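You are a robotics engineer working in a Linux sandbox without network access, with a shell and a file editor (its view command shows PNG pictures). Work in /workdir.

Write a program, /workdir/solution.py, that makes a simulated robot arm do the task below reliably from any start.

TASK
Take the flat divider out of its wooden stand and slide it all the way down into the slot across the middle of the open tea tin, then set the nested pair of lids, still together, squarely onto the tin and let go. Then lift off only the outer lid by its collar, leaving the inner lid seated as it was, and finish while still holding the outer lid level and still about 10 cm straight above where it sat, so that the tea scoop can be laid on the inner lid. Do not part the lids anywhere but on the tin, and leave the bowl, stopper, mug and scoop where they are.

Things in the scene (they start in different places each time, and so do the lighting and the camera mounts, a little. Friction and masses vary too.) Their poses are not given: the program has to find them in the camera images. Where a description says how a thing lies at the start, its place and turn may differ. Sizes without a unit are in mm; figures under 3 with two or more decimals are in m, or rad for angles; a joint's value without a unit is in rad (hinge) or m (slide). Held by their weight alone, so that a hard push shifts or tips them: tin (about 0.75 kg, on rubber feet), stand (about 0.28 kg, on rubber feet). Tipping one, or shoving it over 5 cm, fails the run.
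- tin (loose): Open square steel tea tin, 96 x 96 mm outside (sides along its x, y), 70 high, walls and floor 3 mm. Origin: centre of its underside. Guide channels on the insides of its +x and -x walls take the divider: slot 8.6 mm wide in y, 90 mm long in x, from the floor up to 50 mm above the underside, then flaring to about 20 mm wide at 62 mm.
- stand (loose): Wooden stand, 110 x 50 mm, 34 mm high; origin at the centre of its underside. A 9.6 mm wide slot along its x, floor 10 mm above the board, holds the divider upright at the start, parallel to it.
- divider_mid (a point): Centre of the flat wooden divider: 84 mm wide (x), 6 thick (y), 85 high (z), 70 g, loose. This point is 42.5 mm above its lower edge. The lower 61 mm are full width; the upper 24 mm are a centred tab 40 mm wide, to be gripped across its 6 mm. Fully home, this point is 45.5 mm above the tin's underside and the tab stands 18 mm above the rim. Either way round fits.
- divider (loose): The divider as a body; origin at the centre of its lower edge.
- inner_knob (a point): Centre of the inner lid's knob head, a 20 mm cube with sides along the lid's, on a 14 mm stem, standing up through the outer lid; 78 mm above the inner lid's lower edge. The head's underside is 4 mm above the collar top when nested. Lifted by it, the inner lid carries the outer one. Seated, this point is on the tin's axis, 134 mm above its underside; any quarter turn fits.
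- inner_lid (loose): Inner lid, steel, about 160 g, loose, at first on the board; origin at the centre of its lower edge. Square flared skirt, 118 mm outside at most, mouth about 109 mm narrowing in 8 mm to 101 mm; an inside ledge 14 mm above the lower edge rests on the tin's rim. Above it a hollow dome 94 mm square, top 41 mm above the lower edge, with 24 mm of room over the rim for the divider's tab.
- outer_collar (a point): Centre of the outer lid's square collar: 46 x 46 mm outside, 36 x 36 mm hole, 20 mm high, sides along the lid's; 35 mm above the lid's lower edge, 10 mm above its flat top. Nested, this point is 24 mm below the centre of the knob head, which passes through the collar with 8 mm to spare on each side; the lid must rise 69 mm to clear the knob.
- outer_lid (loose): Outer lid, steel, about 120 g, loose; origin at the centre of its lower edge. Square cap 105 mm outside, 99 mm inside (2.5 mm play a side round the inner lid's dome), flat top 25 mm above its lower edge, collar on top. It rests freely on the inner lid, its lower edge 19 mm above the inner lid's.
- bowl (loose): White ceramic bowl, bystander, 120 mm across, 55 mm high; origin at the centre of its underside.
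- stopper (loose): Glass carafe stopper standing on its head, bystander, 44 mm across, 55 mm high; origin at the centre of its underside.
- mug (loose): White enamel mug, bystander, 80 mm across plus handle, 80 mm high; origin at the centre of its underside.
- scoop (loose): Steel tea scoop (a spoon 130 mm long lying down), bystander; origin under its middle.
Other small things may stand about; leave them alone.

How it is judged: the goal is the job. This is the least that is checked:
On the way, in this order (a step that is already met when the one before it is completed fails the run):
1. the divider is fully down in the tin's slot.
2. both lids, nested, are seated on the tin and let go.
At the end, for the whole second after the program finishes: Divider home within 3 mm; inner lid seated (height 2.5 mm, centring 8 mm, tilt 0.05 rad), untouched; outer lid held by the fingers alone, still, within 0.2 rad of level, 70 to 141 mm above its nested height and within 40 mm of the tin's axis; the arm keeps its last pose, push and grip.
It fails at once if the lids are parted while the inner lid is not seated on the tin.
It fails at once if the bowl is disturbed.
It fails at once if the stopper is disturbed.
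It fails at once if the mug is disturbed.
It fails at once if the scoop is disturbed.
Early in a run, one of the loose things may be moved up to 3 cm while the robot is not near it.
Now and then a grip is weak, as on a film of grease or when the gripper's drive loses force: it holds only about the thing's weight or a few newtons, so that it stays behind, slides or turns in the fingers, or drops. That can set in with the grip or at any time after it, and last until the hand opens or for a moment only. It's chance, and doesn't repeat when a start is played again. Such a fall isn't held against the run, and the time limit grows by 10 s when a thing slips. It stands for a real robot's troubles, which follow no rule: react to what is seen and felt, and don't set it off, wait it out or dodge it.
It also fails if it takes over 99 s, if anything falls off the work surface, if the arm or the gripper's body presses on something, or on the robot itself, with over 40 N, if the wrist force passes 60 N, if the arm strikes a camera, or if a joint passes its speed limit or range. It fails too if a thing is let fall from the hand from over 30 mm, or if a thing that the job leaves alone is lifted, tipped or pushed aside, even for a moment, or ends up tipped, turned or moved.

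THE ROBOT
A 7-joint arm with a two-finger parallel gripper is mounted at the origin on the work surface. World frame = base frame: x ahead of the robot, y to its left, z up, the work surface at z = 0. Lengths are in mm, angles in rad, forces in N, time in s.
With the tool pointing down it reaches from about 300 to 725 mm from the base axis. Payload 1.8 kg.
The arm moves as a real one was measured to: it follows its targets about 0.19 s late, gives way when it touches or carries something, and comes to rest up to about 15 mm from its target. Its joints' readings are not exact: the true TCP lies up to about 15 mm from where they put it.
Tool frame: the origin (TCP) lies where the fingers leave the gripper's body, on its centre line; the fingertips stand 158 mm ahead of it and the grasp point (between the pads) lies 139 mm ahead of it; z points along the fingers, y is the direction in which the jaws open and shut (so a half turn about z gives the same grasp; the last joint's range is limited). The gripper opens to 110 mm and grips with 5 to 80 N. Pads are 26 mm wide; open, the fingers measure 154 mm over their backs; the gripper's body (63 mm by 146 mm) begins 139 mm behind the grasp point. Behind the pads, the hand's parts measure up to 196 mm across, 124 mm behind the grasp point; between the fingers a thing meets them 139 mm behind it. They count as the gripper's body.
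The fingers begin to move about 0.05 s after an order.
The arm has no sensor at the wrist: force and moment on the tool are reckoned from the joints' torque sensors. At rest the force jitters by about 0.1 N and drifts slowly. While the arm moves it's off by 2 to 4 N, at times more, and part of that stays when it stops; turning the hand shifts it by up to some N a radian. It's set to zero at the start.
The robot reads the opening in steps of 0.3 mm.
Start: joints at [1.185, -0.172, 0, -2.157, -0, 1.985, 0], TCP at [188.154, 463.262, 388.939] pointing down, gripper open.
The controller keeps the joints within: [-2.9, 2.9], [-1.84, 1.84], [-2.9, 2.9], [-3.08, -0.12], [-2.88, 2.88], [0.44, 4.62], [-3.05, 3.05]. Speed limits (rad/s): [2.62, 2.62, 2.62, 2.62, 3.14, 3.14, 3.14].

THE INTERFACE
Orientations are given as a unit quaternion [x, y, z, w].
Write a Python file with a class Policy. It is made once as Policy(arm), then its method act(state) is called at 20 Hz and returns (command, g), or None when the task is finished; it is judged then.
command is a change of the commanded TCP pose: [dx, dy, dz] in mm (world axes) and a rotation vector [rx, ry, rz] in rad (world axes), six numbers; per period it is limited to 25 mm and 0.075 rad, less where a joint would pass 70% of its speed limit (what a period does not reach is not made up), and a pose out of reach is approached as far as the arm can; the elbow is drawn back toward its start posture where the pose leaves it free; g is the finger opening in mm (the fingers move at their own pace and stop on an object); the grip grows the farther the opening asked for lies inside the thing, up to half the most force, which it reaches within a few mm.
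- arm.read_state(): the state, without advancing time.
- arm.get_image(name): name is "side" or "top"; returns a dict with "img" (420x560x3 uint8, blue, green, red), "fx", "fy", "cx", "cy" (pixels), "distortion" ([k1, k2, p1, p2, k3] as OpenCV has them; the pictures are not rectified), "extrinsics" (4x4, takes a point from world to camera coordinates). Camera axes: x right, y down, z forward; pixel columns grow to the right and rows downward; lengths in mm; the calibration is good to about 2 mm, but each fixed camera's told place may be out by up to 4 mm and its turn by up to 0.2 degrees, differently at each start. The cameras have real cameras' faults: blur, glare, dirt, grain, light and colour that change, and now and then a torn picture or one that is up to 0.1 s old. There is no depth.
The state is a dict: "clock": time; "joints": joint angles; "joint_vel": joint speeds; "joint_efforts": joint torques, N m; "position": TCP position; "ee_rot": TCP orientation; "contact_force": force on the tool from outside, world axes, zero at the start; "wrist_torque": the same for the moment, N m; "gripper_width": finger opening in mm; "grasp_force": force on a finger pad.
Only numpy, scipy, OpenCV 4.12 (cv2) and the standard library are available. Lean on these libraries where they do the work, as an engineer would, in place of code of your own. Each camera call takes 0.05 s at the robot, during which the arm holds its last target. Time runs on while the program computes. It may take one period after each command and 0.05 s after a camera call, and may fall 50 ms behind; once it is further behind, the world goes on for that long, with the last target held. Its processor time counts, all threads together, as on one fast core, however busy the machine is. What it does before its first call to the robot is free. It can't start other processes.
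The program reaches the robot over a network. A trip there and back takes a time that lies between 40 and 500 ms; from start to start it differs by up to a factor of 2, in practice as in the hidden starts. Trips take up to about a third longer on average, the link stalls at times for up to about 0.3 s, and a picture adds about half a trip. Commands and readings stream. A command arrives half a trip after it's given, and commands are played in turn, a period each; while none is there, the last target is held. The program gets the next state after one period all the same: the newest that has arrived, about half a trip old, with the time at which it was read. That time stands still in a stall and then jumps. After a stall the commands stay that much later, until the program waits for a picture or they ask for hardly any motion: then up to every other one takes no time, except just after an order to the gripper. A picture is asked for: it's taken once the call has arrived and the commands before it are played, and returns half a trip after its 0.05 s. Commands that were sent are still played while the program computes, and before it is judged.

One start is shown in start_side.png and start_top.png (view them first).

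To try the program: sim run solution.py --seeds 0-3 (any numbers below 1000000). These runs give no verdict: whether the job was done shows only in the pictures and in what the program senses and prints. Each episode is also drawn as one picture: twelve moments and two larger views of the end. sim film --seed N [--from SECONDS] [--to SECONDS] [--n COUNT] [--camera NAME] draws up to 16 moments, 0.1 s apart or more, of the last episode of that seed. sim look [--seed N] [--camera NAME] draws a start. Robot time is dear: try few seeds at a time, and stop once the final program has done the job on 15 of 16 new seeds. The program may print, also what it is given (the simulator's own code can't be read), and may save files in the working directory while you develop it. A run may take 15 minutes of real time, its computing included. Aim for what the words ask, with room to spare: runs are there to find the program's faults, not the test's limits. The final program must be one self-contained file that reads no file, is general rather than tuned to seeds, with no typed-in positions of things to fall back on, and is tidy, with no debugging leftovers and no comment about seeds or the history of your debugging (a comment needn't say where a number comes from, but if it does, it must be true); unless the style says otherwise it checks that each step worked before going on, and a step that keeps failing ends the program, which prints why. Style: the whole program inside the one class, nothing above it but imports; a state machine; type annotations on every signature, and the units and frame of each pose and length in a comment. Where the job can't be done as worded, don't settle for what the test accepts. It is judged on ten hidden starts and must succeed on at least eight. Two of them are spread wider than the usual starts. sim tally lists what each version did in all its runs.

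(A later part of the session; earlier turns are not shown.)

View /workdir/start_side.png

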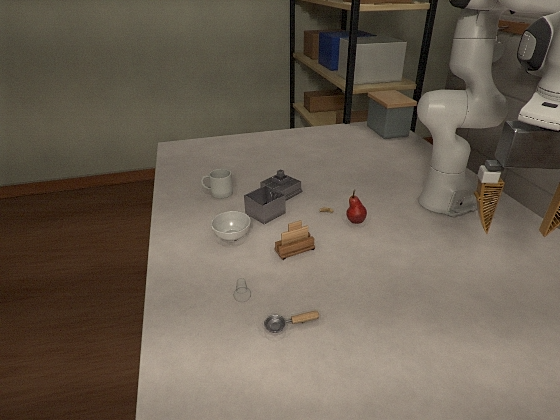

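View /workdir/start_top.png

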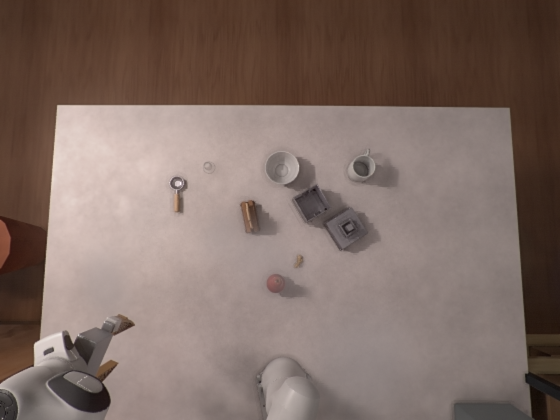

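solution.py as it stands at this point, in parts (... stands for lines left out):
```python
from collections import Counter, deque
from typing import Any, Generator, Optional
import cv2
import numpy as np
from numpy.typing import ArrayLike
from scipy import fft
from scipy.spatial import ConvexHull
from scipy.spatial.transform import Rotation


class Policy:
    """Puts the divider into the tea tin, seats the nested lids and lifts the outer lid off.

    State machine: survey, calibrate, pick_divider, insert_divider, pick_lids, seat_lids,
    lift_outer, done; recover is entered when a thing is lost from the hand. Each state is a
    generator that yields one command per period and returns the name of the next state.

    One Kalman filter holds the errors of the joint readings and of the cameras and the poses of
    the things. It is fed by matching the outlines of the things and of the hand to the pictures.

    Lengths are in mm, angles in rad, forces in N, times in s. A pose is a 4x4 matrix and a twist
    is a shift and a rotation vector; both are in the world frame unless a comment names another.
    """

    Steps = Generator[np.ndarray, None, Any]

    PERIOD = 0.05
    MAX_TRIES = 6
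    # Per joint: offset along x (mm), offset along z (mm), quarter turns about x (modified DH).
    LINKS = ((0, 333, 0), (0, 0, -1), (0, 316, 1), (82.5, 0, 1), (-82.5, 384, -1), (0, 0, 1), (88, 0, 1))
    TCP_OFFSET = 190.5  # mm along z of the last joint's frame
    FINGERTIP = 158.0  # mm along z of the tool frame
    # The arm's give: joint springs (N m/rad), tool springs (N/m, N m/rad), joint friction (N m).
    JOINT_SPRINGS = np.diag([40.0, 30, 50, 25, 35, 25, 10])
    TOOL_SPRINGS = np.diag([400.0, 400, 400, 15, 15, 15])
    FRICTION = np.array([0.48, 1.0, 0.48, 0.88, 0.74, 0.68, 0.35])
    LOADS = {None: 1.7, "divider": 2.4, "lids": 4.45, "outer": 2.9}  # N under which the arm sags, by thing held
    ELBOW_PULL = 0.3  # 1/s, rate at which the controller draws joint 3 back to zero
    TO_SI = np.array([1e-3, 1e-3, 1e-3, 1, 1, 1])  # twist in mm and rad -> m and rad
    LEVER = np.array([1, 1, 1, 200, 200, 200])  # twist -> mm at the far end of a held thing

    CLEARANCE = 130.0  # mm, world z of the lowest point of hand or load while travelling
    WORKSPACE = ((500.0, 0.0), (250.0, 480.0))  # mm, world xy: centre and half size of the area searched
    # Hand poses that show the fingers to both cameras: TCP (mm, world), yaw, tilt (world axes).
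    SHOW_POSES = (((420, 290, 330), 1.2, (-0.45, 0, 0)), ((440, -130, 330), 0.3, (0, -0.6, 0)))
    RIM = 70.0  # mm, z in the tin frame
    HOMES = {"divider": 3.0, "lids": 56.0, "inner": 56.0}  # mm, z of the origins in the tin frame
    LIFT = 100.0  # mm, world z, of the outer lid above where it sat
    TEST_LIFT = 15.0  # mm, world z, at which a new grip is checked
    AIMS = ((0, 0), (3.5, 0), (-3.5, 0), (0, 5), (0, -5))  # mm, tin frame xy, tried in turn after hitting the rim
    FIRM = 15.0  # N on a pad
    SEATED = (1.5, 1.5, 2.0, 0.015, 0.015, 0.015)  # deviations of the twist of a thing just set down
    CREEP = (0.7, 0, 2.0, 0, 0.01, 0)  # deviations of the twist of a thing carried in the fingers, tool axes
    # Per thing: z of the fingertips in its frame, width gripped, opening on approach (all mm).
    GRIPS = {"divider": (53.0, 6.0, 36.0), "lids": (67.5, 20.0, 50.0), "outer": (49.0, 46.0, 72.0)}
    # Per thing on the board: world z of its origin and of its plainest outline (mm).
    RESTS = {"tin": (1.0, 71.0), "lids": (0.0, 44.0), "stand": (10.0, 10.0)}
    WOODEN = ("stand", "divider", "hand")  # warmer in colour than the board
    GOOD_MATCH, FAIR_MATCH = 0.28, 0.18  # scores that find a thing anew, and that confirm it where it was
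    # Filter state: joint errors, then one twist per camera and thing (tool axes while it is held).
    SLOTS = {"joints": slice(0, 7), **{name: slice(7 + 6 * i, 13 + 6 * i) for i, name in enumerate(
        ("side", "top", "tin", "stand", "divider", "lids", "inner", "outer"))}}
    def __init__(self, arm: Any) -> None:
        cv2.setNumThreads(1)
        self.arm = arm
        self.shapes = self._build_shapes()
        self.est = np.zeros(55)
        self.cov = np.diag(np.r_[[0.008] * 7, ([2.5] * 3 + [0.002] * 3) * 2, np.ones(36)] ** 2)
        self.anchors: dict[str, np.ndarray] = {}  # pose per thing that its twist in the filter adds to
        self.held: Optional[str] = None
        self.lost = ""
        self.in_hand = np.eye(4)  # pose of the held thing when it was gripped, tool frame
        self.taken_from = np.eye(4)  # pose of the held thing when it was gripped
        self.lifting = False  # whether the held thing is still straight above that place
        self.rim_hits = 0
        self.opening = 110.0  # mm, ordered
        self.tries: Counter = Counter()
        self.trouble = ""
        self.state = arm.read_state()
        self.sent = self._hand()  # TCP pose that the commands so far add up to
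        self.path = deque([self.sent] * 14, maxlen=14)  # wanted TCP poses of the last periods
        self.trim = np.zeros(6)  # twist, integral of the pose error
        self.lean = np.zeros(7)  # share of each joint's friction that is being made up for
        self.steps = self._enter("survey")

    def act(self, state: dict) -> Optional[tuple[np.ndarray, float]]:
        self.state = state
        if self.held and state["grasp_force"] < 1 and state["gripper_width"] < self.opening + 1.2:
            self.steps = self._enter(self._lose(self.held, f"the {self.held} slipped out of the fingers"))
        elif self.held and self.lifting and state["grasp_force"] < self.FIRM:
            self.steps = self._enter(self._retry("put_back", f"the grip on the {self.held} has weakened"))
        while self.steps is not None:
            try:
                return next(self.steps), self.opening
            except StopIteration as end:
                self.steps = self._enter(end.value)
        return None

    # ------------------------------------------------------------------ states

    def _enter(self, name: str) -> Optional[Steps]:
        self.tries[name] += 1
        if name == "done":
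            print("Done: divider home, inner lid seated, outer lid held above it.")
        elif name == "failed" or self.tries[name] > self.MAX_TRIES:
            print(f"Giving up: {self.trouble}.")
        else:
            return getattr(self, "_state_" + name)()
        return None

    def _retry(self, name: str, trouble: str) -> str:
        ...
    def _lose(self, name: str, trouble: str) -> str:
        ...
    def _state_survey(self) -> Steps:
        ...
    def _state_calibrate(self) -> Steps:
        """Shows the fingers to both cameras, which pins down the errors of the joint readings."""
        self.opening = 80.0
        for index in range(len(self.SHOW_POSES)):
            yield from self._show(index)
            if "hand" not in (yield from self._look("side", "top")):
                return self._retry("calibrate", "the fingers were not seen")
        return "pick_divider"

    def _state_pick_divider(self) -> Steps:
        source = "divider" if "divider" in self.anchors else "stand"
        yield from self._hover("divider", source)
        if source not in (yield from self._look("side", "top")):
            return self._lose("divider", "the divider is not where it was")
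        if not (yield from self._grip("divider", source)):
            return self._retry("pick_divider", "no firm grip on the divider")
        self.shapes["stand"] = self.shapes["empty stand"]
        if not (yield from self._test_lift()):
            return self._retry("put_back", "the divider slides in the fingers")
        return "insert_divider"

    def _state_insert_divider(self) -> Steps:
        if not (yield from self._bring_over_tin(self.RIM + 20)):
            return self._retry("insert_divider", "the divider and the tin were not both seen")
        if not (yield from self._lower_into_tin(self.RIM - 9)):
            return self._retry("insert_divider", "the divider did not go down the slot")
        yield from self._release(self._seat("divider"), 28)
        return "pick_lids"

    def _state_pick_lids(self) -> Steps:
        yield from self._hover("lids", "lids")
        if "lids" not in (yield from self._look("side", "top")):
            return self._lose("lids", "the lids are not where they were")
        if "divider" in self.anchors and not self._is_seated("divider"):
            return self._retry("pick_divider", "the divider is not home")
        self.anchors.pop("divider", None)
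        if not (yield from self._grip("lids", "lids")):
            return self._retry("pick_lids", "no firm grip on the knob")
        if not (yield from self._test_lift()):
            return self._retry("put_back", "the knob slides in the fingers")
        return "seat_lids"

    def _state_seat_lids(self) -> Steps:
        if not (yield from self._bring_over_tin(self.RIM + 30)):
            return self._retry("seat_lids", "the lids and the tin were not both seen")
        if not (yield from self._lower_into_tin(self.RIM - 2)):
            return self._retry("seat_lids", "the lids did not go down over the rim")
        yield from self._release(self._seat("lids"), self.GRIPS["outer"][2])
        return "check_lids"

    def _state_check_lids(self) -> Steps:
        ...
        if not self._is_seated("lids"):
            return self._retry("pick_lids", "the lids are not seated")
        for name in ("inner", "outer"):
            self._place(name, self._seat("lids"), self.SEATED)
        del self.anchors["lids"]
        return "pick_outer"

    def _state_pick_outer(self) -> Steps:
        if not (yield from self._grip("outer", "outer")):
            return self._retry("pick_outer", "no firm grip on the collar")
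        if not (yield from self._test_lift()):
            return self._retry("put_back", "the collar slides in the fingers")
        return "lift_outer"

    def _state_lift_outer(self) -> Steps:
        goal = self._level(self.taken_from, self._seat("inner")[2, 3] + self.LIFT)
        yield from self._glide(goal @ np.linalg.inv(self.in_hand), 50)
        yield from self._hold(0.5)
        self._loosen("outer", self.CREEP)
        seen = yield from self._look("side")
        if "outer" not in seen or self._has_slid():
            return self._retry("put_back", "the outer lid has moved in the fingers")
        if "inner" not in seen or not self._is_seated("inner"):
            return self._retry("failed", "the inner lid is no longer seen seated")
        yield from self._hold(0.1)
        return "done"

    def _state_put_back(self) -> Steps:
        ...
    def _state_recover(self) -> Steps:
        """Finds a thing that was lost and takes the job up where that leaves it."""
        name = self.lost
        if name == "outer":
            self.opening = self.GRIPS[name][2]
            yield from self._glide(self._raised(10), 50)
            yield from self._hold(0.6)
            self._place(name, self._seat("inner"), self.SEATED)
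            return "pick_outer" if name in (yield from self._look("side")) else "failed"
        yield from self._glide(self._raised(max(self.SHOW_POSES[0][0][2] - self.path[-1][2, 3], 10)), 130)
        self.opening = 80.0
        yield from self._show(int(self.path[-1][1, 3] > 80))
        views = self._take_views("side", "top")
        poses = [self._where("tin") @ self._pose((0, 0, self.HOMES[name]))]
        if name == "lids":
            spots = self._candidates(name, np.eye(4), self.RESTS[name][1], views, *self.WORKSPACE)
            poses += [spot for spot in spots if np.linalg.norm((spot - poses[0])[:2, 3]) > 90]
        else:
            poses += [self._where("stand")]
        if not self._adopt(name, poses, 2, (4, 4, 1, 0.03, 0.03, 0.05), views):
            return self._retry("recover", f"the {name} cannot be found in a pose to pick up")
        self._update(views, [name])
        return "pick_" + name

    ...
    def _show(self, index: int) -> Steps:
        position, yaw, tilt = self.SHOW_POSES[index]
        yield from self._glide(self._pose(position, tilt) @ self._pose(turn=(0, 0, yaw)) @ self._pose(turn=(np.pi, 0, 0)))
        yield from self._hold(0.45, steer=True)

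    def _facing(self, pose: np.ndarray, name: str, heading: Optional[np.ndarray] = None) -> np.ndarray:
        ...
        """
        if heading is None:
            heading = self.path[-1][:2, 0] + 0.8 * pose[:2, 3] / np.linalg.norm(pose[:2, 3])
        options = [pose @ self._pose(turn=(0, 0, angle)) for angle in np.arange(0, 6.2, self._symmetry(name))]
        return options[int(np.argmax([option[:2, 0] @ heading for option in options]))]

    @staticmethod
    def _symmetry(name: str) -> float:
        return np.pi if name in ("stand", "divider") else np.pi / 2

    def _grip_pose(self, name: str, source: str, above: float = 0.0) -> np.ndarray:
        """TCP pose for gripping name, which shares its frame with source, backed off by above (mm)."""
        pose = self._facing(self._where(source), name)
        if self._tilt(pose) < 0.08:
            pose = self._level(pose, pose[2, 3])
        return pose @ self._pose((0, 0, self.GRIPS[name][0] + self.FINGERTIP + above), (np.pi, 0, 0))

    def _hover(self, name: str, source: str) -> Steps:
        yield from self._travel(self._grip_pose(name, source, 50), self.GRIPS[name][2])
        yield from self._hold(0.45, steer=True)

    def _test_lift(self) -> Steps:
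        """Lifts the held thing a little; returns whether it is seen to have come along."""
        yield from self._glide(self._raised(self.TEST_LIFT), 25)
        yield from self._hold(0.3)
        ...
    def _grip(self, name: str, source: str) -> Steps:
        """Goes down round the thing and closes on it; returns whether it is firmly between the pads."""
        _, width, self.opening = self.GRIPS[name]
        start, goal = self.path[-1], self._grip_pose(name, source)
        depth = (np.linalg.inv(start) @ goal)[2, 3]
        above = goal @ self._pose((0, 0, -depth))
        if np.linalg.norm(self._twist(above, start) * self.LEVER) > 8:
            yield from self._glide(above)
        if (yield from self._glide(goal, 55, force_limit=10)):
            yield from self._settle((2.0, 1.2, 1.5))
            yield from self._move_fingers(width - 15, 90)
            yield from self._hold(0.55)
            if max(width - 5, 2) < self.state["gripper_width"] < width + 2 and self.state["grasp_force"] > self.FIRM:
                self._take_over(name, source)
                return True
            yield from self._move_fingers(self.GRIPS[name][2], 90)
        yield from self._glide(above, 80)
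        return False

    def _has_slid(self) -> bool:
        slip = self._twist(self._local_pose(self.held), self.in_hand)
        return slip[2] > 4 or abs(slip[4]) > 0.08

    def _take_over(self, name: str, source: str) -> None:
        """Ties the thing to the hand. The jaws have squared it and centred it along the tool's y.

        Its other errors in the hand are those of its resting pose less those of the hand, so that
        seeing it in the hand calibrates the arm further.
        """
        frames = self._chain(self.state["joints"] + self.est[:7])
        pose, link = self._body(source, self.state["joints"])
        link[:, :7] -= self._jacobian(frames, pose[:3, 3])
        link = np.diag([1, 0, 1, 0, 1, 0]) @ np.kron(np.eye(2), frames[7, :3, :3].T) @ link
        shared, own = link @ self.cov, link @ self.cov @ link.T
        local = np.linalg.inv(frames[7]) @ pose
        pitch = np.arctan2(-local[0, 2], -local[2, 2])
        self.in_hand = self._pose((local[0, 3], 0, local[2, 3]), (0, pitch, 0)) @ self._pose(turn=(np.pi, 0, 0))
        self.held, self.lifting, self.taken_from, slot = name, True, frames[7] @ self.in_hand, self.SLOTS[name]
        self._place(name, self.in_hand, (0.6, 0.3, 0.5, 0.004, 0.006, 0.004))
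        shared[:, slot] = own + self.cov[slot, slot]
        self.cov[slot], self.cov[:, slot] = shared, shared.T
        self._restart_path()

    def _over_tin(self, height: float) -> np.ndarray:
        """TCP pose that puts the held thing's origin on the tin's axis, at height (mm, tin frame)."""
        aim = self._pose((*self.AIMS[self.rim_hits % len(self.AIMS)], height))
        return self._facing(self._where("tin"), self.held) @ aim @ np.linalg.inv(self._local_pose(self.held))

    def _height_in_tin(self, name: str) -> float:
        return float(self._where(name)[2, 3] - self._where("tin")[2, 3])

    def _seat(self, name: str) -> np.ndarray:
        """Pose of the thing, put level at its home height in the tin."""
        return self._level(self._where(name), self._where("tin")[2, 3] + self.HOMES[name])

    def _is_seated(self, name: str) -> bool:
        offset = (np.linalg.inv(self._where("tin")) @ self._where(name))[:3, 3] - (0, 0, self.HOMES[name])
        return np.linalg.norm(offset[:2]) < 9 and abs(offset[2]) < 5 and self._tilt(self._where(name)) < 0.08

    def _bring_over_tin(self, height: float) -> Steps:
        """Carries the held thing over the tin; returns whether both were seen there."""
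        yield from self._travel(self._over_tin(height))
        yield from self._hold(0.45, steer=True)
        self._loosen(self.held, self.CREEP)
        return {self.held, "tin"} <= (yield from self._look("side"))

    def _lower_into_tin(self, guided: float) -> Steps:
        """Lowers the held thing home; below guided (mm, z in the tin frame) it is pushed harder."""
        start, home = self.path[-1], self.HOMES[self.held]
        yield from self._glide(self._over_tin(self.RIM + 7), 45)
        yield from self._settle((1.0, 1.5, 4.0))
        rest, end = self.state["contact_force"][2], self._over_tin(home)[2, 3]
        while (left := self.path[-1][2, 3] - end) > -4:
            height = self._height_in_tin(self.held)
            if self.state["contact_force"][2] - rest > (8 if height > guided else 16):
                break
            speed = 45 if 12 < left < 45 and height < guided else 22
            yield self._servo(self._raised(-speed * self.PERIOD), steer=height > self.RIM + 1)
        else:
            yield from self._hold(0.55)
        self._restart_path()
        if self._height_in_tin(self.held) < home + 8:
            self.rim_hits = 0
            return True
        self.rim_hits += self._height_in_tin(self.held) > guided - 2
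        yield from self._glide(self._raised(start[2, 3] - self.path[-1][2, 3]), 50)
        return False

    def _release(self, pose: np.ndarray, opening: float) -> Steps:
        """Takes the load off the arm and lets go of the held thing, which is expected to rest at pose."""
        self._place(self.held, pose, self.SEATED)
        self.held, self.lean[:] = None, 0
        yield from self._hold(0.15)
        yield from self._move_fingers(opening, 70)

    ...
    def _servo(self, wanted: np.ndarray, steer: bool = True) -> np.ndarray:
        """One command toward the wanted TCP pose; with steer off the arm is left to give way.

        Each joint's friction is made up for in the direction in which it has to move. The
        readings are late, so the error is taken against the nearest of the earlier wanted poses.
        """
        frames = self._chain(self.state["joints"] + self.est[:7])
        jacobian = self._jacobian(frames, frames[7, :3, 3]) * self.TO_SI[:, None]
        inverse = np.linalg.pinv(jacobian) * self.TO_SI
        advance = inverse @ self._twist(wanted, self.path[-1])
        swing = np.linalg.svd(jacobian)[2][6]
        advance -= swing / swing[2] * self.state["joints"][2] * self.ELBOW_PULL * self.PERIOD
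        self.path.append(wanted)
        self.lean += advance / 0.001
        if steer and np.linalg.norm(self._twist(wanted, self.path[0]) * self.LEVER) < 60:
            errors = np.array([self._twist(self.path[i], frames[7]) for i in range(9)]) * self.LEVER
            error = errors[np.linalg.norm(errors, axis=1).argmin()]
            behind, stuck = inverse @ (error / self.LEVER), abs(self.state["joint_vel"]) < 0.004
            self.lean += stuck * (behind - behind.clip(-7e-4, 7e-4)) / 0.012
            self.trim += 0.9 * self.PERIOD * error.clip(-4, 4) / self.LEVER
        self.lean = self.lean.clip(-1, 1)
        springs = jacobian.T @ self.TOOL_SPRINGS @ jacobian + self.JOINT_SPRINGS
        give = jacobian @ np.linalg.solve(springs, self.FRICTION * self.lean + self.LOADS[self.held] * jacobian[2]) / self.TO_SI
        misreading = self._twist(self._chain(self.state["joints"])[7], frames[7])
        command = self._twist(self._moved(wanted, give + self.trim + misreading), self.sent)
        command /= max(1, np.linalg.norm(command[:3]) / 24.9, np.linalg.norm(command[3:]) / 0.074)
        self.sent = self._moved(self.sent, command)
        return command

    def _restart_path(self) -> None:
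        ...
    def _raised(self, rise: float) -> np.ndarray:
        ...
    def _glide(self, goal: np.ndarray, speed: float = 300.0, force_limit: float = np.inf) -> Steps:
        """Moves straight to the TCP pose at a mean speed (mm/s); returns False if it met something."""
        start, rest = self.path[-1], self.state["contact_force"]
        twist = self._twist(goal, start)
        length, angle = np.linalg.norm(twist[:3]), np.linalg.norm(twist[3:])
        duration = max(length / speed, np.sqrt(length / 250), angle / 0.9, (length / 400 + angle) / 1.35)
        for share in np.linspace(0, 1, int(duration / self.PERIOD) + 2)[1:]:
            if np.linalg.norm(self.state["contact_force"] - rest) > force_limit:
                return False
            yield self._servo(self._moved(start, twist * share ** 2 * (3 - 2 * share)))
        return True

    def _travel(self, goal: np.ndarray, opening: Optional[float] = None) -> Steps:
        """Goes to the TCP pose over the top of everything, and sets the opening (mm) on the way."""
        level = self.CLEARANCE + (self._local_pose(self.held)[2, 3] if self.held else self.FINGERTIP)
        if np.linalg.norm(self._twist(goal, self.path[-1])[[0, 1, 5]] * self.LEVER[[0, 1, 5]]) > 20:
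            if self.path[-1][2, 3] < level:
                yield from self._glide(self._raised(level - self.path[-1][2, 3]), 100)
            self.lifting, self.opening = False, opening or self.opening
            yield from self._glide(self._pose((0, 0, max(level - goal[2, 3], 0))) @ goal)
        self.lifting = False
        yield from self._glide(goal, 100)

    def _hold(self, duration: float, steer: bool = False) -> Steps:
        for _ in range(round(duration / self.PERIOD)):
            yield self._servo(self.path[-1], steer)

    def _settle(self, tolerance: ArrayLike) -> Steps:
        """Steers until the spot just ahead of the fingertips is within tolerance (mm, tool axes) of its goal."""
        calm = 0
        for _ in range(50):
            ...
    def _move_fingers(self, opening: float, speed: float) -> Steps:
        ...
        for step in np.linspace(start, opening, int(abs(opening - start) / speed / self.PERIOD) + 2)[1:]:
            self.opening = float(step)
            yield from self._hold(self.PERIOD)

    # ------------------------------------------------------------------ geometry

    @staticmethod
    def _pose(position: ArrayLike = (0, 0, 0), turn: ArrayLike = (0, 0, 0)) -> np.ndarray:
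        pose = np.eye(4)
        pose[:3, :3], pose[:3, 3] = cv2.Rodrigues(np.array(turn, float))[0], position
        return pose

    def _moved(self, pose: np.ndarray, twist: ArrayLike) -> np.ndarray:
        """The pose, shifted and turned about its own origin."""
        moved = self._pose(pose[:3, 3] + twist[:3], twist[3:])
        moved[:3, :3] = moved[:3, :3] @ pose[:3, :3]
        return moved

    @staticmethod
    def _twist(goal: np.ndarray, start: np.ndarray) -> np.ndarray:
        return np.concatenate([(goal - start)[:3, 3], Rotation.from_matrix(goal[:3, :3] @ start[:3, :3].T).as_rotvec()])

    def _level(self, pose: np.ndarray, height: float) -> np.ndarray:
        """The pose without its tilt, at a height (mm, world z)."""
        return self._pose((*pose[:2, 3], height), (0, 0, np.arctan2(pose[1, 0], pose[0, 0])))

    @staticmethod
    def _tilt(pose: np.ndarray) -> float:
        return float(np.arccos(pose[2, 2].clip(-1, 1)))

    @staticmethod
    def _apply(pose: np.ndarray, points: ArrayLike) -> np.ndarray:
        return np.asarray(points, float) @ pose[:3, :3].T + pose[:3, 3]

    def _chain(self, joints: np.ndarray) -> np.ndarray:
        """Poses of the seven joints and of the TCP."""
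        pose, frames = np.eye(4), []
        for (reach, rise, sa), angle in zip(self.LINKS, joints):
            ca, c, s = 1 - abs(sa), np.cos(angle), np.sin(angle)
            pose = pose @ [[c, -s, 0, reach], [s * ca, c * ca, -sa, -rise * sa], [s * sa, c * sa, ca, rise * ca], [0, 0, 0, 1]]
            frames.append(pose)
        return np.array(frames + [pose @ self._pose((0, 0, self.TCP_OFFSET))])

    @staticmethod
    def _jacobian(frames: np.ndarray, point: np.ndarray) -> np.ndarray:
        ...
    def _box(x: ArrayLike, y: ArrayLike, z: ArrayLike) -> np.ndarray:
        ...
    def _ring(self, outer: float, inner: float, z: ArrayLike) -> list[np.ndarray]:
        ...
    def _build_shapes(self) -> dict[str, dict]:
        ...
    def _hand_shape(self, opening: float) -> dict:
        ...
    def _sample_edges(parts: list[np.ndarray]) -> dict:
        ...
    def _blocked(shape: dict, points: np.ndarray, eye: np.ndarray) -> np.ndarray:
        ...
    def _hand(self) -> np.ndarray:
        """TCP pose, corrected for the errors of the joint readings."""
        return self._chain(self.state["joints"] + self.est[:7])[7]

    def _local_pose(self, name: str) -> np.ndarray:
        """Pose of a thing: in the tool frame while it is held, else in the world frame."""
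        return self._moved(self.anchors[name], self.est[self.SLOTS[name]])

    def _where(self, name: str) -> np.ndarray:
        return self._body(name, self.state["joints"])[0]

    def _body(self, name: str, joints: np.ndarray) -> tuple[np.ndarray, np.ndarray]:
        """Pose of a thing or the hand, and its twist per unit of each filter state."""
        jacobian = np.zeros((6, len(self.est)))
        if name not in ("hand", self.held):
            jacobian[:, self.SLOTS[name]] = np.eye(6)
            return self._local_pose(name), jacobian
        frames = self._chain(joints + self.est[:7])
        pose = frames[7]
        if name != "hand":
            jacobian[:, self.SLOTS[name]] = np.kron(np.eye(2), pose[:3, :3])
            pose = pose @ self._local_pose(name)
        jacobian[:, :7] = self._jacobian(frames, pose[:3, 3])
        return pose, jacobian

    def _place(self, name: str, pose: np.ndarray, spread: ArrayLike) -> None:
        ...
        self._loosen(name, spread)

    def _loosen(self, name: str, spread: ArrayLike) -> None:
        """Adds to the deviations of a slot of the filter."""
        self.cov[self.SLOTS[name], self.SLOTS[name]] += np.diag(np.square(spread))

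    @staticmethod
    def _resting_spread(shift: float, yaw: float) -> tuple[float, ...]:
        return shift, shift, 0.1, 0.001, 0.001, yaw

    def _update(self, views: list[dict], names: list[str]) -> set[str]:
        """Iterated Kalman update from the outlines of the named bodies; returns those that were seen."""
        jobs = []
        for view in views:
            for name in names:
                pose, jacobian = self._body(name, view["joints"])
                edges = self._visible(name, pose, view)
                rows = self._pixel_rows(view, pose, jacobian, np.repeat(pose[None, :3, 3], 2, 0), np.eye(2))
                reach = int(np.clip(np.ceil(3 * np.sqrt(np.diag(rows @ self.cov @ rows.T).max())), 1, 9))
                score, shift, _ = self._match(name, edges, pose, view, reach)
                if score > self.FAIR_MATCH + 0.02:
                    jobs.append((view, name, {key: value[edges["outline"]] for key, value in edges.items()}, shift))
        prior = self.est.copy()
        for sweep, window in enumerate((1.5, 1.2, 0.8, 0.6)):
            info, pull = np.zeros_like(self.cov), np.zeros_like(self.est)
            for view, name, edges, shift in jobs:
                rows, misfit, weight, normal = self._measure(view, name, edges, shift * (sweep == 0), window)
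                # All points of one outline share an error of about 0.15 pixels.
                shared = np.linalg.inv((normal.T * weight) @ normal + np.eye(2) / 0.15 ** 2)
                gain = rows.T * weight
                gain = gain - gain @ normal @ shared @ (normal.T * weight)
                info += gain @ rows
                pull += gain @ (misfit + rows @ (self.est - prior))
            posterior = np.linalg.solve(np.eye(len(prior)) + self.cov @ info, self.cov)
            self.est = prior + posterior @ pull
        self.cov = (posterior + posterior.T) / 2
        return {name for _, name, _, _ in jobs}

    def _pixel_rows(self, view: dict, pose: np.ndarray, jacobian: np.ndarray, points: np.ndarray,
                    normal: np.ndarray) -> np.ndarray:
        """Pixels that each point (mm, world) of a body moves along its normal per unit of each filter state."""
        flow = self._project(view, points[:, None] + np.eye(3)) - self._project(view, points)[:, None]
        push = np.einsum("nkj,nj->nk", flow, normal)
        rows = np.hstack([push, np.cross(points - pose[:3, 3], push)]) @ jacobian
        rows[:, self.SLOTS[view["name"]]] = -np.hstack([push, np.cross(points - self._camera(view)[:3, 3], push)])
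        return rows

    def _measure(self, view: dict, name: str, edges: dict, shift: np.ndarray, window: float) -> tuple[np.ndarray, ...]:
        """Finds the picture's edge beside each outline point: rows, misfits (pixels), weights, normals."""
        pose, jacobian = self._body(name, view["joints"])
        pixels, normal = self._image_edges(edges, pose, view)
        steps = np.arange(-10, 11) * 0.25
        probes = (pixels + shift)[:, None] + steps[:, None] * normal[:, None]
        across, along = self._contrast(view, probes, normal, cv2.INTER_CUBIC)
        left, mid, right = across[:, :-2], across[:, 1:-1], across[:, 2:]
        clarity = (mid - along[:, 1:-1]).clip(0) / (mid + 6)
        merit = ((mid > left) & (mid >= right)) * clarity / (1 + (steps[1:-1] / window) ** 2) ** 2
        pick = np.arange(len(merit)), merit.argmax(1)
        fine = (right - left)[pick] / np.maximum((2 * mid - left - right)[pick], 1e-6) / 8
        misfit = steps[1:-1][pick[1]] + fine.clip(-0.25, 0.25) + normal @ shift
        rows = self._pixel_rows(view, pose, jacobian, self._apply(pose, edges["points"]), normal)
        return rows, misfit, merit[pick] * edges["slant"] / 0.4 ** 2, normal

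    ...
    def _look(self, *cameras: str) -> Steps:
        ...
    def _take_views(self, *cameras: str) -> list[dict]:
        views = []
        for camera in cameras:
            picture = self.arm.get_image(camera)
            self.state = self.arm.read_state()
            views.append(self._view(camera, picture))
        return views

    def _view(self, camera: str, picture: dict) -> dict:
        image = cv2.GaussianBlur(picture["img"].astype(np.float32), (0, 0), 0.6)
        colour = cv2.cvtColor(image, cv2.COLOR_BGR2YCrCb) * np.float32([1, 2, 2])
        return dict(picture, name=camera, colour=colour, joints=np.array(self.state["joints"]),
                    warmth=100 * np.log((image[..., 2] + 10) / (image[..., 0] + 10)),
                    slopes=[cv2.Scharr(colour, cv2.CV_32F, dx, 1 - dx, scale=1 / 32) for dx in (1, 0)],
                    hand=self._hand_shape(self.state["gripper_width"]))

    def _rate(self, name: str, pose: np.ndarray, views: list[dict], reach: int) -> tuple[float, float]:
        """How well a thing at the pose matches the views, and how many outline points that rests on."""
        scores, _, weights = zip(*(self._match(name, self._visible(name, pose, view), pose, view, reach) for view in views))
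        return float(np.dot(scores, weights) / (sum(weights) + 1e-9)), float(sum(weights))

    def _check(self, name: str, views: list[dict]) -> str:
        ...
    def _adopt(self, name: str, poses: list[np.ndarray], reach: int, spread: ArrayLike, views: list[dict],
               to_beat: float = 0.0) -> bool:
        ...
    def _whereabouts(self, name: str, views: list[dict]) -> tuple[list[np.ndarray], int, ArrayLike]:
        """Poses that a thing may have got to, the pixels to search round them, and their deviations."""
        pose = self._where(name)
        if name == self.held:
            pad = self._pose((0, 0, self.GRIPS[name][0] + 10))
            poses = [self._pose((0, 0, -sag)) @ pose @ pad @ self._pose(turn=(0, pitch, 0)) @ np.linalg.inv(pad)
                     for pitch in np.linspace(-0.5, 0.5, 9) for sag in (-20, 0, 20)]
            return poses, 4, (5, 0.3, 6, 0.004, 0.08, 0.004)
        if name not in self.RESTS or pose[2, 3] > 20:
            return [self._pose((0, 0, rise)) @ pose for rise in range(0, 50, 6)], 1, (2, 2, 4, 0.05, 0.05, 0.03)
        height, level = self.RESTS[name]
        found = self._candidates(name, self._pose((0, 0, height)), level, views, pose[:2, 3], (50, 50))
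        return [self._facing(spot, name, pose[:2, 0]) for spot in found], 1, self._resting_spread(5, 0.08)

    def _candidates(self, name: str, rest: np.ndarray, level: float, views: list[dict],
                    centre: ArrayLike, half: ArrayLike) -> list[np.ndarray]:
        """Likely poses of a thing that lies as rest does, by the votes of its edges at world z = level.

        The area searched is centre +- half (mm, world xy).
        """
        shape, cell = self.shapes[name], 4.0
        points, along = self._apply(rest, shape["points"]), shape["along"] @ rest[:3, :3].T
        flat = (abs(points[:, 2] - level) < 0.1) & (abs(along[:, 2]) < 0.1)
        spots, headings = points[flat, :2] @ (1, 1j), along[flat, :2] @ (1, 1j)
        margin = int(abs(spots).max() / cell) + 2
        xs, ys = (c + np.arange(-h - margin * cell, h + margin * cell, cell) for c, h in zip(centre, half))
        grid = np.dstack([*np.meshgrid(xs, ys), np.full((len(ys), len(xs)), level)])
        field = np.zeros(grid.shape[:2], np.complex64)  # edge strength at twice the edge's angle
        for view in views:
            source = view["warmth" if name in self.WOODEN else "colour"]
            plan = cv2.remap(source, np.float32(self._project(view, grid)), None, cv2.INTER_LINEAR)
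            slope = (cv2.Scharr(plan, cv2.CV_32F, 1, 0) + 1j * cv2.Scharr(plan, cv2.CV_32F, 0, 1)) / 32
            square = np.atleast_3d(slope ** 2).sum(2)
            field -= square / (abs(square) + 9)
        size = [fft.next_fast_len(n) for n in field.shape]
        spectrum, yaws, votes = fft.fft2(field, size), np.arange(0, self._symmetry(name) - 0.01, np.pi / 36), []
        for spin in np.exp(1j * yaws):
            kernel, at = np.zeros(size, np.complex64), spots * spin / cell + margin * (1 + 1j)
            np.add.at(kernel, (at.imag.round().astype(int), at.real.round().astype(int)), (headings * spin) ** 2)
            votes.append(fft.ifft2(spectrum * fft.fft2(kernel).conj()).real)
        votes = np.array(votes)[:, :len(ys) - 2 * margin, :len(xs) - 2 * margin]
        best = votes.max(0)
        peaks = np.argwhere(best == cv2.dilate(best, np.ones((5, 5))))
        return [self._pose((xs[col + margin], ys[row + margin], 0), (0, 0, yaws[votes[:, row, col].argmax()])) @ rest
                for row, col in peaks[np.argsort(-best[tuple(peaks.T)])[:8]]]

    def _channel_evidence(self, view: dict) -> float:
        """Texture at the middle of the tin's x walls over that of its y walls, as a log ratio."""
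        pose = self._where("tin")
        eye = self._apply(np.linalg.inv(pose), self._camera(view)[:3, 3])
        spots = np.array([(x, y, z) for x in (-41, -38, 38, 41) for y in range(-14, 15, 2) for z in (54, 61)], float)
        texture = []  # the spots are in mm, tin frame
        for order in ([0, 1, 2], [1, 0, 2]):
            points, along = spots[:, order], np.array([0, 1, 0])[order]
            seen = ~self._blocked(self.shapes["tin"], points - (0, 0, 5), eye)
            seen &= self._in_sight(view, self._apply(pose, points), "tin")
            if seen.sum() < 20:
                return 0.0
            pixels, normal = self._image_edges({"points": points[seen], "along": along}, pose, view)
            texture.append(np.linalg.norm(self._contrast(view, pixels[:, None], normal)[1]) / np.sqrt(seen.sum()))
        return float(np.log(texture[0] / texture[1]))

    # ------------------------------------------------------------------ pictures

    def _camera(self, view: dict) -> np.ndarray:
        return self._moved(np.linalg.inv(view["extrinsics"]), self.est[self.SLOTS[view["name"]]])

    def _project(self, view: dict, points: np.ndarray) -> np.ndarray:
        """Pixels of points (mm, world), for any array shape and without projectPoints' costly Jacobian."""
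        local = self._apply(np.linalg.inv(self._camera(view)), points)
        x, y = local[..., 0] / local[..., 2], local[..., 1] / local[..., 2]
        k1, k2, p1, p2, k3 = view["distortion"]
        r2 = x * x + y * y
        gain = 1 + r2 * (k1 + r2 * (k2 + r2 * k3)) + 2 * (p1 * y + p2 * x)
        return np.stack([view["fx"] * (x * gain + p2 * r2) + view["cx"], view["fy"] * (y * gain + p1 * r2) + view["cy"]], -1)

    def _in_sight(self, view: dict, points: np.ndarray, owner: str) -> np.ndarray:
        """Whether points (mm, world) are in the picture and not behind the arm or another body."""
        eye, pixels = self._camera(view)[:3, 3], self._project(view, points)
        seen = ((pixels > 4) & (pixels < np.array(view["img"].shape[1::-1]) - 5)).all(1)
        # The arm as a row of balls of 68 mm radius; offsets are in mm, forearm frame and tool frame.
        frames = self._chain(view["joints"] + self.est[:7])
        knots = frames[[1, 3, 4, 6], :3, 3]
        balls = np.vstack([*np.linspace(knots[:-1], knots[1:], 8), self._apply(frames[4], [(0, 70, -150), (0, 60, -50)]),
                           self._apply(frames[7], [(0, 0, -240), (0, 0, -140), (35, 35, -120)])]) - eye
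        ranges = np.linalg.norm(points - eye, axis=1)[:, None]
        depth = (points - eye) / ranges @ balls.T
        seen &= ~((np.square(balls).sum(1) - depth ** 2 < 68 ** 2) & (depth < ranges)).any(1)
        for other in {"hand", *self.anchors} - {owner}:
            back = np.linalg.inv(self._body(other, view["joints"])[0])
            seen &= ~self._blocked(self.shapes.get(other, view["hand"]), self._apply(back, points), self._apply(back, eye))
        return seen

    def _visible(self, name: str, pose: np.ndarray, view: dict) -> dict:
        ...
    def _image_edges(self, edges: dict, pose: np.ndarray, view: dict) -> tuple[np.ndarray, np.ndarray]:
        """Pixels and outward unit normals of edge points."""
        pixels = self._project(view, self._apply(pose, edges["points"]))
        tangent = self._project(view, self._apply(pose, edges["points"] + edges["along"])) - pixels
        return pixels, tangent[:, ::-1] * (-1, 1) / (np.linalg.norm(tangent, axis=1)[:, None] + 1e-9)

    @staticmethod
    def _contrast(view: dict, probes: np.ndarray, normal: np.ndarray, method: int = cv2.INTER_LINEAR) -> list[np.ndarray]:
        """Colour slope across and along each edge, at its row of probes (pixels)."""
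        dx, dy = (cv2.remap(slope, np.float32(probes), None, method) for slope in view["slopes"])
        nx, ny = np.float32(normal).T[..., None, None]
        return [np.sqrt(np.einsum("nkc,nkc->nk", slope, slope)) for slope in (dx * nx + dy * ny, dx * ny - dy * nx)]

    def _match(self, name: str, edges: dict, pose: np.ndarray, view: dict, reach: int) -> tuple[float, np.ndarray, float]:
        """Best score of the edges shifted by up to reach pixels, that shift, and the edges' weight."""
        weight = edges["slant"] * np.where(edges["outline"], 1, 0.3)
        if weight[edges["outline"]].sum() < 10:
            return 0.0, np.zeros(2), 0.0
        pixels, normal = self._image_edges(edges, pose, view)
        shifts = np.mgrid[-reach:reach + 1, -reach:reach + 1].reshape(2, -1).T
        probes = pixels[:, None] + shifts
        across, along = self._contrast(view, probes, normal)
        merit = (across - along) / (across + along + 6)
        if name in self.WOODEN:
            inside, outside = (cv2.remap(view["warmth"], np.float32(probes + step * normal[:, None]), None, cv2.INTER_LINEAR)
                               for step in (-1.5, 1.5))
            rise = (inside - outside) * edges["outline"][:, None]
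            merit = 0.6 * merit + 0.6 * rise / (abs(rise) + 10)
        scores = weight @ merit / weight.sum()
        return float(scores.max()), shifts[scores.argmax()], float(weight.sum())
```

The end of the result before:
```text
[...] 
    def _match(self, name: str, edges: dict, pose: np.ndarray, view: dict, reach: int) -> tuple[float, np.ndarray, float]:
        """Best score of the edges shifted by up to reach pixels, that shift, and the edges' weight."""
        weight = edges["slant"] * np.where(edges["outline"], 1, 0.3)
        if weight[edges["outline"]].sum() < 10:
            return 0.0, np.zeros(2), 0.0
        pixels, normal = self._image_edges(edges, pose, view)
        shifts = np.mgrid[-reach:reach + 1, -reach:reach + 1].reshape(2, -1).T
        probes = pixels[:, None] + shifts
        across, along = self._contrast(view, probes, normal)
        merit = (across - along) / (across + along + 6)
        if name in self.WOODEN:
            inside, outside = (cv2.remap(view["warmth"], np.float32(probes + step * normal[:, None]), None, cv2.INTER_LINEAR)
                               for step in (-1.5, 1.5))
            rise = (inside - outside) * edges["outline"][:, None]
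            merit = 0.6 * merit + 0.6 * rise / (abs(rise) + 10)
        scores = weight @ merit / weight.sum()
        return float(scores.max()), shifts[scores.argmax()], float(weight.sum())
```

```bash
cd /workdir && cp solution.py dev/solution_v4.py && cat > dev/tidy.py <<'EOF'
p = '/workdir/solution.py'
s = open(p).read()
def rep(a, b):
    global s
    assert s.count(a) == 1, (s.count(a), a)
    s = s.replace(a, b)

rep('''    State machine: survey, calibrate, pick_divider, insert_divider, pick_lids, seat_lids,
    lift_outer, done; recover is entered when a thing is lost from the hand. Each state is a
    generator that yields one command per period and returns the name of the next state.
''', '''    State machine: survey, calibrate, pick_divider, insert_divider, pick_lids, seat_lids,
    check_lids, pick_outer, lift_outer, done. put_back is entered when a grip is poor, recover when
    a thing is lost. Each state is a generator that yields one command per period and returns the
    name of the next state. A state that is entered more than MAX_TRIES times ends the program.
''')
rep('''    is a shift and a rotation vector; both are in the world frame unless a comment names another.
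''', '''    is a shift and a rotation vector; both are in the world frame unless a comment names another.
    A command is the twist from the last commanded TCP pose to the next.
''')
rep('''    PERIOD = 0.05
''', '''    PERIOD = 0.05  # s
''')
rep('''    SEATED = (1.5, 1.5, 2.0, 0.015, 0.015, 0.015)  # deviations of the twist of a thing just set down
    CREEP = (0.7, 0, 2.0, 0, 0.01, 0)  # deviations of the twist of a thing carried in the fingers, tool axes
''', '''    SEATED = (1.5, 1.5, 2.0, 0.015, 0.015, 0.015)  # mm and rad, world axes: deviations of a thing just set down
    CREEP = (0.7, 0, 2.0, 0, 0.01, 0)  # mm and rad, tool axes: deviations of a thing carried in the fingers
''')
rep('"lids": (67.5, 20.0, 50.0)', '"lids": (68.3, 20.0, 50.0)')
rep('''        self.est = np.zeros(55)
''', '''        self.est = np.zeros(55)  # filter state (mm and rad), see SLOTS
''')
rep('''        self.anchors: dict[str, np.ndarray] = {}  # pose per thing that its twist in the filter adds to
        self.held: Optional[str] = None
        self.lost = ""
        self.in_hand = np.eye(4)  # pose of the held thing when it was gripped, tool frame
        self.taken_from = np.eye(4)  # pose of the held thing when it was gripped
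''', '''        # Per thing, the pose that its twist in the filter adds to (mm; tool frame while held, else world).
        self.anchors: dict[str, np.ndarray] = {}
        self.held: Optional[str] = None
        self.lost = ""
        self.in_hand = np.eye(4)  # pose of the held thing when it was gripped (mm, tool frame)
        self.taken_from = np.eye(4)  # pose of the held thing when it was gripped (mm, world)
''')
rep('''  # TCP pose that the commands so far add up to
''', '''  # TCP pose (mm, world) that the commands so far add up to
''')
rep('''  # wanted TCP poses of the last periods
''', '''  # wanted TCP poses (mm, world) of the last periods
''')
rep('''  # twist, integral of the pose error
''', '''  # twist (mm and rad, world axes), integral of the pose error
''')
rep('''    def act(self, state: dict) -> Optional[tuple[np.ndarray, float]]:
''', '''    def act(self, state: dict) -> Optional[tuple[np.ndarray, float]]:
        """Watches the grip and runs the state machine for one period: a command and an opening (mm)."""
''')
rep('''    def _enter(self, name: str) -> Optional[Steps]:
''', '''    def _enter(self, name: str) -> Optional[Steps]:
        """Starts the named state; returns None when the program is to end."""
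''')
rep('''        self.opening = 80.0
        for index''', '''        self.opening = self.SHOW_OPENING
        for index''')
rep('''        self.opening = 80.0
        yield from self._show(int''', '''        self.opening = self.SHOW_OPENING
        yield from self._show(int''')
rep('''    RIM = 70.0''', '''    SHOW_OPENING = 80.0  # mm
    RIM = 70.0''')
rep('''    def _state_pick_divider(self) -> Steps:
''', '''    def _state_pick_divider(self) -> Steps:
        """Grips the tab. Until it is first taken, the divider is tracked as a part of the stand."""
''')
rep('''    def _state_insert_divider(self) -> Steps:
''', '''    def _state_insert_divider(self) -> Steps:
        """Slides the divider down the slot and opens the fingers a little (heights in mm, tin frame)."""
''')
rep('''    def _state_pick_lids(self) -> Steps:
''', '''    def _state_pick_lids(self) -> Steps:
        """Makes sure that the divider is home, now that the hand is off it, then grips the knob."""
''')
rep('''    def _state_seat_lids(self) -> Steps:
''', '''    def _state_seat_lids(self) -> Steps:
        """Sets the nested lids onto the tin and lets go (heights in mm, tin frame)."""
''')
rep('''    def _state_pick_outer(self) -> Steps:
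''', '''    def _state_pick_outer(self) -> Steps:
        """Grips the collar."""
''')
rep('''    def _state_lift_outer(self) -> Steps:
        goal = self._level(self.taken_from, self._seat("inner")[2, 3] + self.LIFT)
''', '''    def _state_lift_outer(self) -> Steps:
        """Raises the outer lid straight up and checks both lids."""
        goal = self._level(self.taken_from, self._seat("inner")[2, 3] + self.LIFT)  # outer lid (mm, world)
''')
rep('''        poses = [self._where("tin") @ self._pose((0, 0, self.HOMES[name]))]
''', '''        poses = [self._where("tin") @ self._pose((0, 0, self.HOMES[name]))]  # where it may be (mm, world)
''')
rep('''        position, yaw, tilt = self.SHOW_POSES[index]
        yield from self._glide(self._pose(position, tilt) @ self._pose(turn=(0, 0, yaw)) @ self._pose(turn=(np.pi, 0, 0)))
''', '''        position, yaw, tilt = self.SHOW_POSES[index]
        downward = self._pose(turn=(0, 0, yaw)) @ self._pose(turn=(np.pi, 0, 0))
        yield from self._glide(self._pose(position, tilt) @ downward)
''')
rep('''    def _symmetry(name: str) -> float:
''', '''    def _symmetry(name: str) -> float:
        """Least turn (rad) about its own z after which the thing's outline is the same."""
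''')
rep('''    def _hover(self, name: str, source: str) -> Steps:
''', '''    def _hover(self, name: str, source: str) -> Steps:
        """Stands with open fingers 50 mm above the pose for gripping."""
''')
rep('''        depth = (np.linalg.inv(start) @ goal)[2, 3]
''', '''        depth = (np.linalg.inv(start) @ goal)[2, 3]  # mm along the tool's z
''')
rep('''            yield from self._move_fingers(self.GRIPS[name][2], 90)
        yield from self._glide(above, 80)
''', '''            yield from self._move_fingers(self.GRIPS[name][2], 90)
        self._loosen(source, self._resting_spread(1.5, 0.015))
        yield from self._glide(above, 80)
''')
rep('''    def _has_slid(self) -> bool:
''', '''    def _has_slid(self) -> bool:
        """Whether the held thing has sunk (mm along the tool's z) or swung (rad about its y) since the grip."""
''')
rep('''        local = np.linalg.inv(frames[7]) @ pose
''', '''        local = np.linalg.inv(frames[7]) @ pose  # mm, tool frame
''')
rep('''    def _height_in_tin(self, name: str) -> float:
''', '''    def _height_in_tin(self, name: str) -> float:
        """Height (mm, world z) of the thing's origin above the tin's."""
''')
rep('''    def _is_seated(self, name: str) -> bool:
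''', '''    def _is_seated(self, name: str) -> bool:
        """Whether the thing is level and its offset from home (mm, tin frame) is small."""
''')
rep('''        """Carries the held thing over the tin; returns whether both were seen there."""
''', '''        """Carries the held thing to a height (mm, tin frame) over the tin; returns whether both were seen."""
''')
rep('''        """Lowers the held thing home; below guided (mm, z in the tin frame) it is pushed harder."""
''', '''        """Lowers the held thing until it is stopped; returns whether it is home, else lifts it out again.

        Below guided (mm, z in the tin frame) it is past the rim and is pushed harder.
        """
''')
rep('''self._over_tin(home)[2, 3]
''', '''self._over_tin(home)[2, 3]  # N; mm, world z of the TCP
''')
rep('''        """Takes the load off the arm and lets go of the held thing, which is expected to rest at pose."""
''', '''        """Takes the load off the arm and opens to opening (mm); the thing should rest at pose (mm, world)."""
''')
rep('''        give = jacobian @ np.linalg.solve(springs, self.FRICTION * self.lean + self.LOADS[self.held] * jacobian[2]) / self.TO_SI
''', '''        torques = self.FRICTION * self.lean + self.LOADS[self.held] * jacobian[2]
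        give = jacobian @ np.linalg.solve(springs, torques) / self.TO_SI
''')
rep('''        """Moves straight to the TCP pose at a mean speed (mm/s); returns False if it met something."""
''', '''        """Moves straight to the TCP pose at a mean speed (mm/s); returns False if it met force_limit (N)."""
''')
rep('''        level = self.CLEARANCE + (self._local_pose(self.held)[2, 3] if self.held else self.FINGERTIP)
''', '''        length = self._local_pose(self.held)[2, 3] if self.held else self.FINGERTIP  # mm along the tool's z
        level = self.CLEARANCE + length  # mm, world z of the TCP
''')
rep('''    def _hold(self, duration: float, steer: bool = False) -> Steps:
''', '''    def _hold(self, duration: float, steer: bool = False) -> Steps:
        """Keeps the wanted TCP pose for duration (s)."""
''')
rep('''    def _pose(position: ArrayLike = (0, 0, 0), turn: ArrayLike = (0, 0, 0)) -> np.ndarray:
''', '''    def _pose(position: ArrayLike = (0, 0, 0), turn: ArrayLike = (0, 0, 0)) -> np.ndarray:
        """Pose from a position (mm) and a rotation vector (rad), in the frame they are given in."""
''')
rep('''    def _twist(goal: np.ndarray, start: np.ndarray) -> np.ndarray:
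        return np.concatenate([(goal - start)[:3, 3], Rotation.from_matrix(goal[:3, :3] @ start[:3, :3].T).as_rotvec()])
''', '''    def _twist(goal: np.ndarray, start: np.ndarray) -> np.ndarray:
        """The twist (mm and rad, in the frame of the two poses) that moves start onto goal."""
        turn = Rotation.from_matrix(goal[:3, :3] @ start[:3, :3].T).as_rotvec()
        return np.concatenate([(goal - start)[:3, 3], turn])
''')
rep('''    def _tilt(pose: np.ndarray) -> float:
''', '''    def _tilt(pose: np.ndarray) -> float:
        """Angle (rad) between the pose's z and the world's."""
''')
rep('''    def _apply(pose: np.ndarray, points: ArrayLike) -> np.ndarray:
''', '''    def _apply(pose: np.ndarray, points: ArrayLike) -> np.ndarray:
        """Points (mm) taken from the pose's own frame to the frame that the pose is given in."""
''')
rep('''        """Poses of the seven joints and of the TCP."""''', '''        """Poses (mm, world) of the seven joints and of the TCP."""''')
rep('''            pose = pose @ [[c, -s, 0, reach], [s * ca, c * ca, -sa, -rise * sa], [s * sa, c * sa, ca, rise * ca], [0, 0, 0, 1]]
''', '''            pose = pose @ [[c, -s, 0, reach],
                           [s * ca, c * ca, -sa, -rise * sa],
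                           [s * sa, c * sa, ca, rise * ca],
                           [0, 0, 0, 1]]
''')
rep('''        """TCP pose, corrected for''', '''        """TCP pose (mm, world), corrected for''')
rep('''        """Pose of a thing: in the tool frame''', '''        """Pose (mm) of a thing: in the tool frame''')
rep('''    def _where(self, name: str) -> np.ndarray:
''', '''    def _where(self, name: str) -> np.ndarray:
        """Pose (mm, world) of a thing, held or not."""
''')
rep('''        """Pose of a thing or the hand, and''', '''        """Pose (mm, world) of a thing or the hand, and''')
rep('''    def _resting_spread(shift: float, yaw: float) -> tuple[float, ...]:
''', '''    def _resting_spread(shift: float, yaw: float) -> tuple[float, ...]:
        """Deviations of the twist of a thing that can only shift (mm, world xy) and yaw (rad)."""
''')
rep('''                    jobs.append((view, name, {key: value[edges["outline"]] for key, value in edges.items()}, shift))
''', '''                    outline = {key: value[edges["outline"]] for key, value in edges.items()}
                    jobs.append((view, name, outline, shift))
''')
rep('''    def _measure(self, view: dict, name: str, edges: dict, shift: np.ndarray, window: float) -> tuple[np.ndarray, ...]:
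''', '''    def _measure(self, view: dict, name: str, edges: dict, shift: np.ndarray,
                 window: float) -> tuple[np.ndarray, ...]:
''')
rep('''    def _view(self, camera: str, picture: dict) -> dict:
''', '''    def _view(self, camera: str, picture: dict) -> dict:
        """The picture with its colour slopes, and the joints and the hand's shape when it was taken."""
''')
rep('''        scores, _, weights = zip(*(self._match(name, self._visible(name, pose, view), pose, view, reach) for view in views))
''', '''        matches = [self._match(name, self._visible(name, pose, view), pose, view, reach) for view in views]
        scores, _, weights = zip(*matches)
''')
rep('''            pad = self._pose((0, 0, self.GRIPS[name][0] + 10))
''', '''            pad = self._pose((0, 0, self.GRIPS[name][0] + 10))  # the pivot between the pads (mm, the thing's frame)
''')
rep('''        shape, cell = self.shapes[name], 4.0
''', '''        shape, cell = self.shapes[name], 4.0  # the side of a cell is in mm, world xy
''')
rep('''        spots = np.array([(x, y, z) for x in (-41, -38, 38, 41) for y in range(-14, 15, 2) for z in (54, 61)], float)
        texture = []  # the spots are in mm, tin frame
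''', '''        # Spots (mm, tin frame) on the mouths of the channels.
        spots = np.array([(x, y, z) for x in (-41, -38, 38, 41) for y in range(-14, 15, 2) for z in (54, 61)], float)
        texture = []
''')
rep('''    def _camera(self, view: dict) -> np.ndarray:
''', '''    def _camera(self, view: dict) -> np.ndarray:
        """Pose (mm, world) of the view's camera, corrected for the error of its mount."""
''')
rep('''        return np.stack([view["fx"] * (x * gain + p2 * r2) + view["cx"], view["fy"] * (y * gain + p1 * r2) + view["cy"]], -1)
''', '''        return np.stack([view["fx"] * (x * gain + p2 * r2) + view["cx"],
                         view["fy"] * (y * gain + p1 * r2) + view["cy"]], -1)
''')
rep('''        balls = np.vstack([*np.linspace(knots[:-1], knots[1:], 8), self._apply(frames[4], [(0, 70, -150), (0, 60, -50)]),
''', '''        balls = np.vstack([*np.linspace(knots[:-1], knots[1:], 8),
                           self._apply(frames[4], [(0, 70, -150), (0, 60, -50)]),
''')
rep('''            seen &= ~self._blocked(self.shapes.get(other, view["hand"]), self._apply(back, points), self._apply(back, eye))
''', '''            shape = self.shapes.get(other, view["hand"])
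            seen &= ~self._blocked(shape, self._apply(back, points), self._apply(back, eye))
''')
rep('''    def _contrast(view: dict, probes: np.ndarray, normal: np.ndarray, method: int = cv2.INTER_LINEAR) -> list[np.ndarray]:
''', '''    def _contrast(view: dict, probes: np.ndarray, normal: np.ndarray,
                  method: int = cv2.INTER_LINEAR) -> list[np.ndarray]:
''')
rep('''    def _match(self, name: str, edges: dict, pose: np.ndarray, view: dict, reach: int) -> tuple[float, np.ndarray, float]:
''', '''    def _match(self, name: str, edges: dict, pose: np.ndarray, view: dict,
               reach: int) -> tuple[float, np.ndarray, float]:
''')
rep('''            inside, outside = (cv2.remap(view["warmth"], np.float32(probes + step * normal[:, None]), None, cv2.INTER_LINEAR)
                               for step in (-1.5, 1.5))
''', '''            sides = [np.float32(probes + step * normal[:, None]) for step in (-1.5, 1.5)]
            inside, outside = (cv2.remap(view["warmth"], side, None, cv2.INTER_LINEAR) for side in sides)
''')
open(p, 'w').write(s)
EOF
python3 dev/tidy.py && awk 'length>120{print FILENAME": "FNR": "length}' solution.py; python3 - <<'EOF'
import ast,re
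src=open('/workdir/solution.py').read()
t=ast.parse(src)
print([type(n).__name__ for n in t.body])
cls=t.body[-1]
for n in ast.walk(cls):
    if isinstance(n,ast.Lambda): print('lambda',n.lineno)
    if isinstance(n,ast.FunctionDef):
        if n.returns is None or any(a.annotation is None for a in n.args.args if a.arg!='self'): print('unannot',n.name)
        if not n.name.startswith('_state') and len(re.findall(r'\b'+n.name+r'\b',src))<2: print('unused',n.name)
        if not ast.get_docstring(n): print('nodoc',n.name)
for n in cls.body:
    if isinstance(n,ast.Assign):
        for x in ast.walk(n.targets[0]):
            if isinstance(x,ast.Name) and len(re.findall(r'\b'+x.id+r'\b',src))<2: print('unused',x.id)
EOF
sim tally | tail -30
```

```text
['ImportFrom', 'ImportFrom', 'Import', 'Import', 'ImportFrom', 'ImportFrom', 'ImportFrom', 'ImportFrom', 'ClassDef']
unused __init__
nodoc __init__
unused act
nodoc _show
nodoc _take_views
version 1, dev/grab.py: 12 runs, on seeds 0-11; peak wrist force 0 N, highest fall 0 mm, largest shift of a thing to be left alone 0 mm
version 2, dev/mot.py: 1 runs, on seeds 2; peak wrist force 1 N, highest fall 0 mm, largest shift of a thing to be left alone 0 mm
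version 3, dev/mot2.py: 2 runs, on seeds 3-4; peak wrist force 18 N, highest fall 0 mm, largest shift of a thing to be left alone 0 mm
version 4, dev/run.py: 2 runs, on seeds 2-3; peak wrist force 4 N, highest fall 0 mm, largest shift of a thing to be left alone 0 mm
version 5, dev/run.py: 6 runs, on seeds 0-2,4-6; peak wrist force 6 N, highest fall 57 mm, largest shift of a thing to be left alone 2 mm
version 6, dev/run.py: 4 runs, on seeds 7-10; peak wrist force 4 N, highest fall 101 mm, largest shift of a thing to be left alone 0 mm
version 7, dev/run.py: 8 runs, on seeds 12-19; peak wrist force 6 N, highest fall 1 mm, largest shift of a thing to be left alone 1 mm
version 8, dev/run.py: 4 runs, on seeds 7-10; peak wrist force 13 N, highest fall 78 mm, largest shift of a thing to be left alone 1 mm
The program as it stands hasn't run.
```

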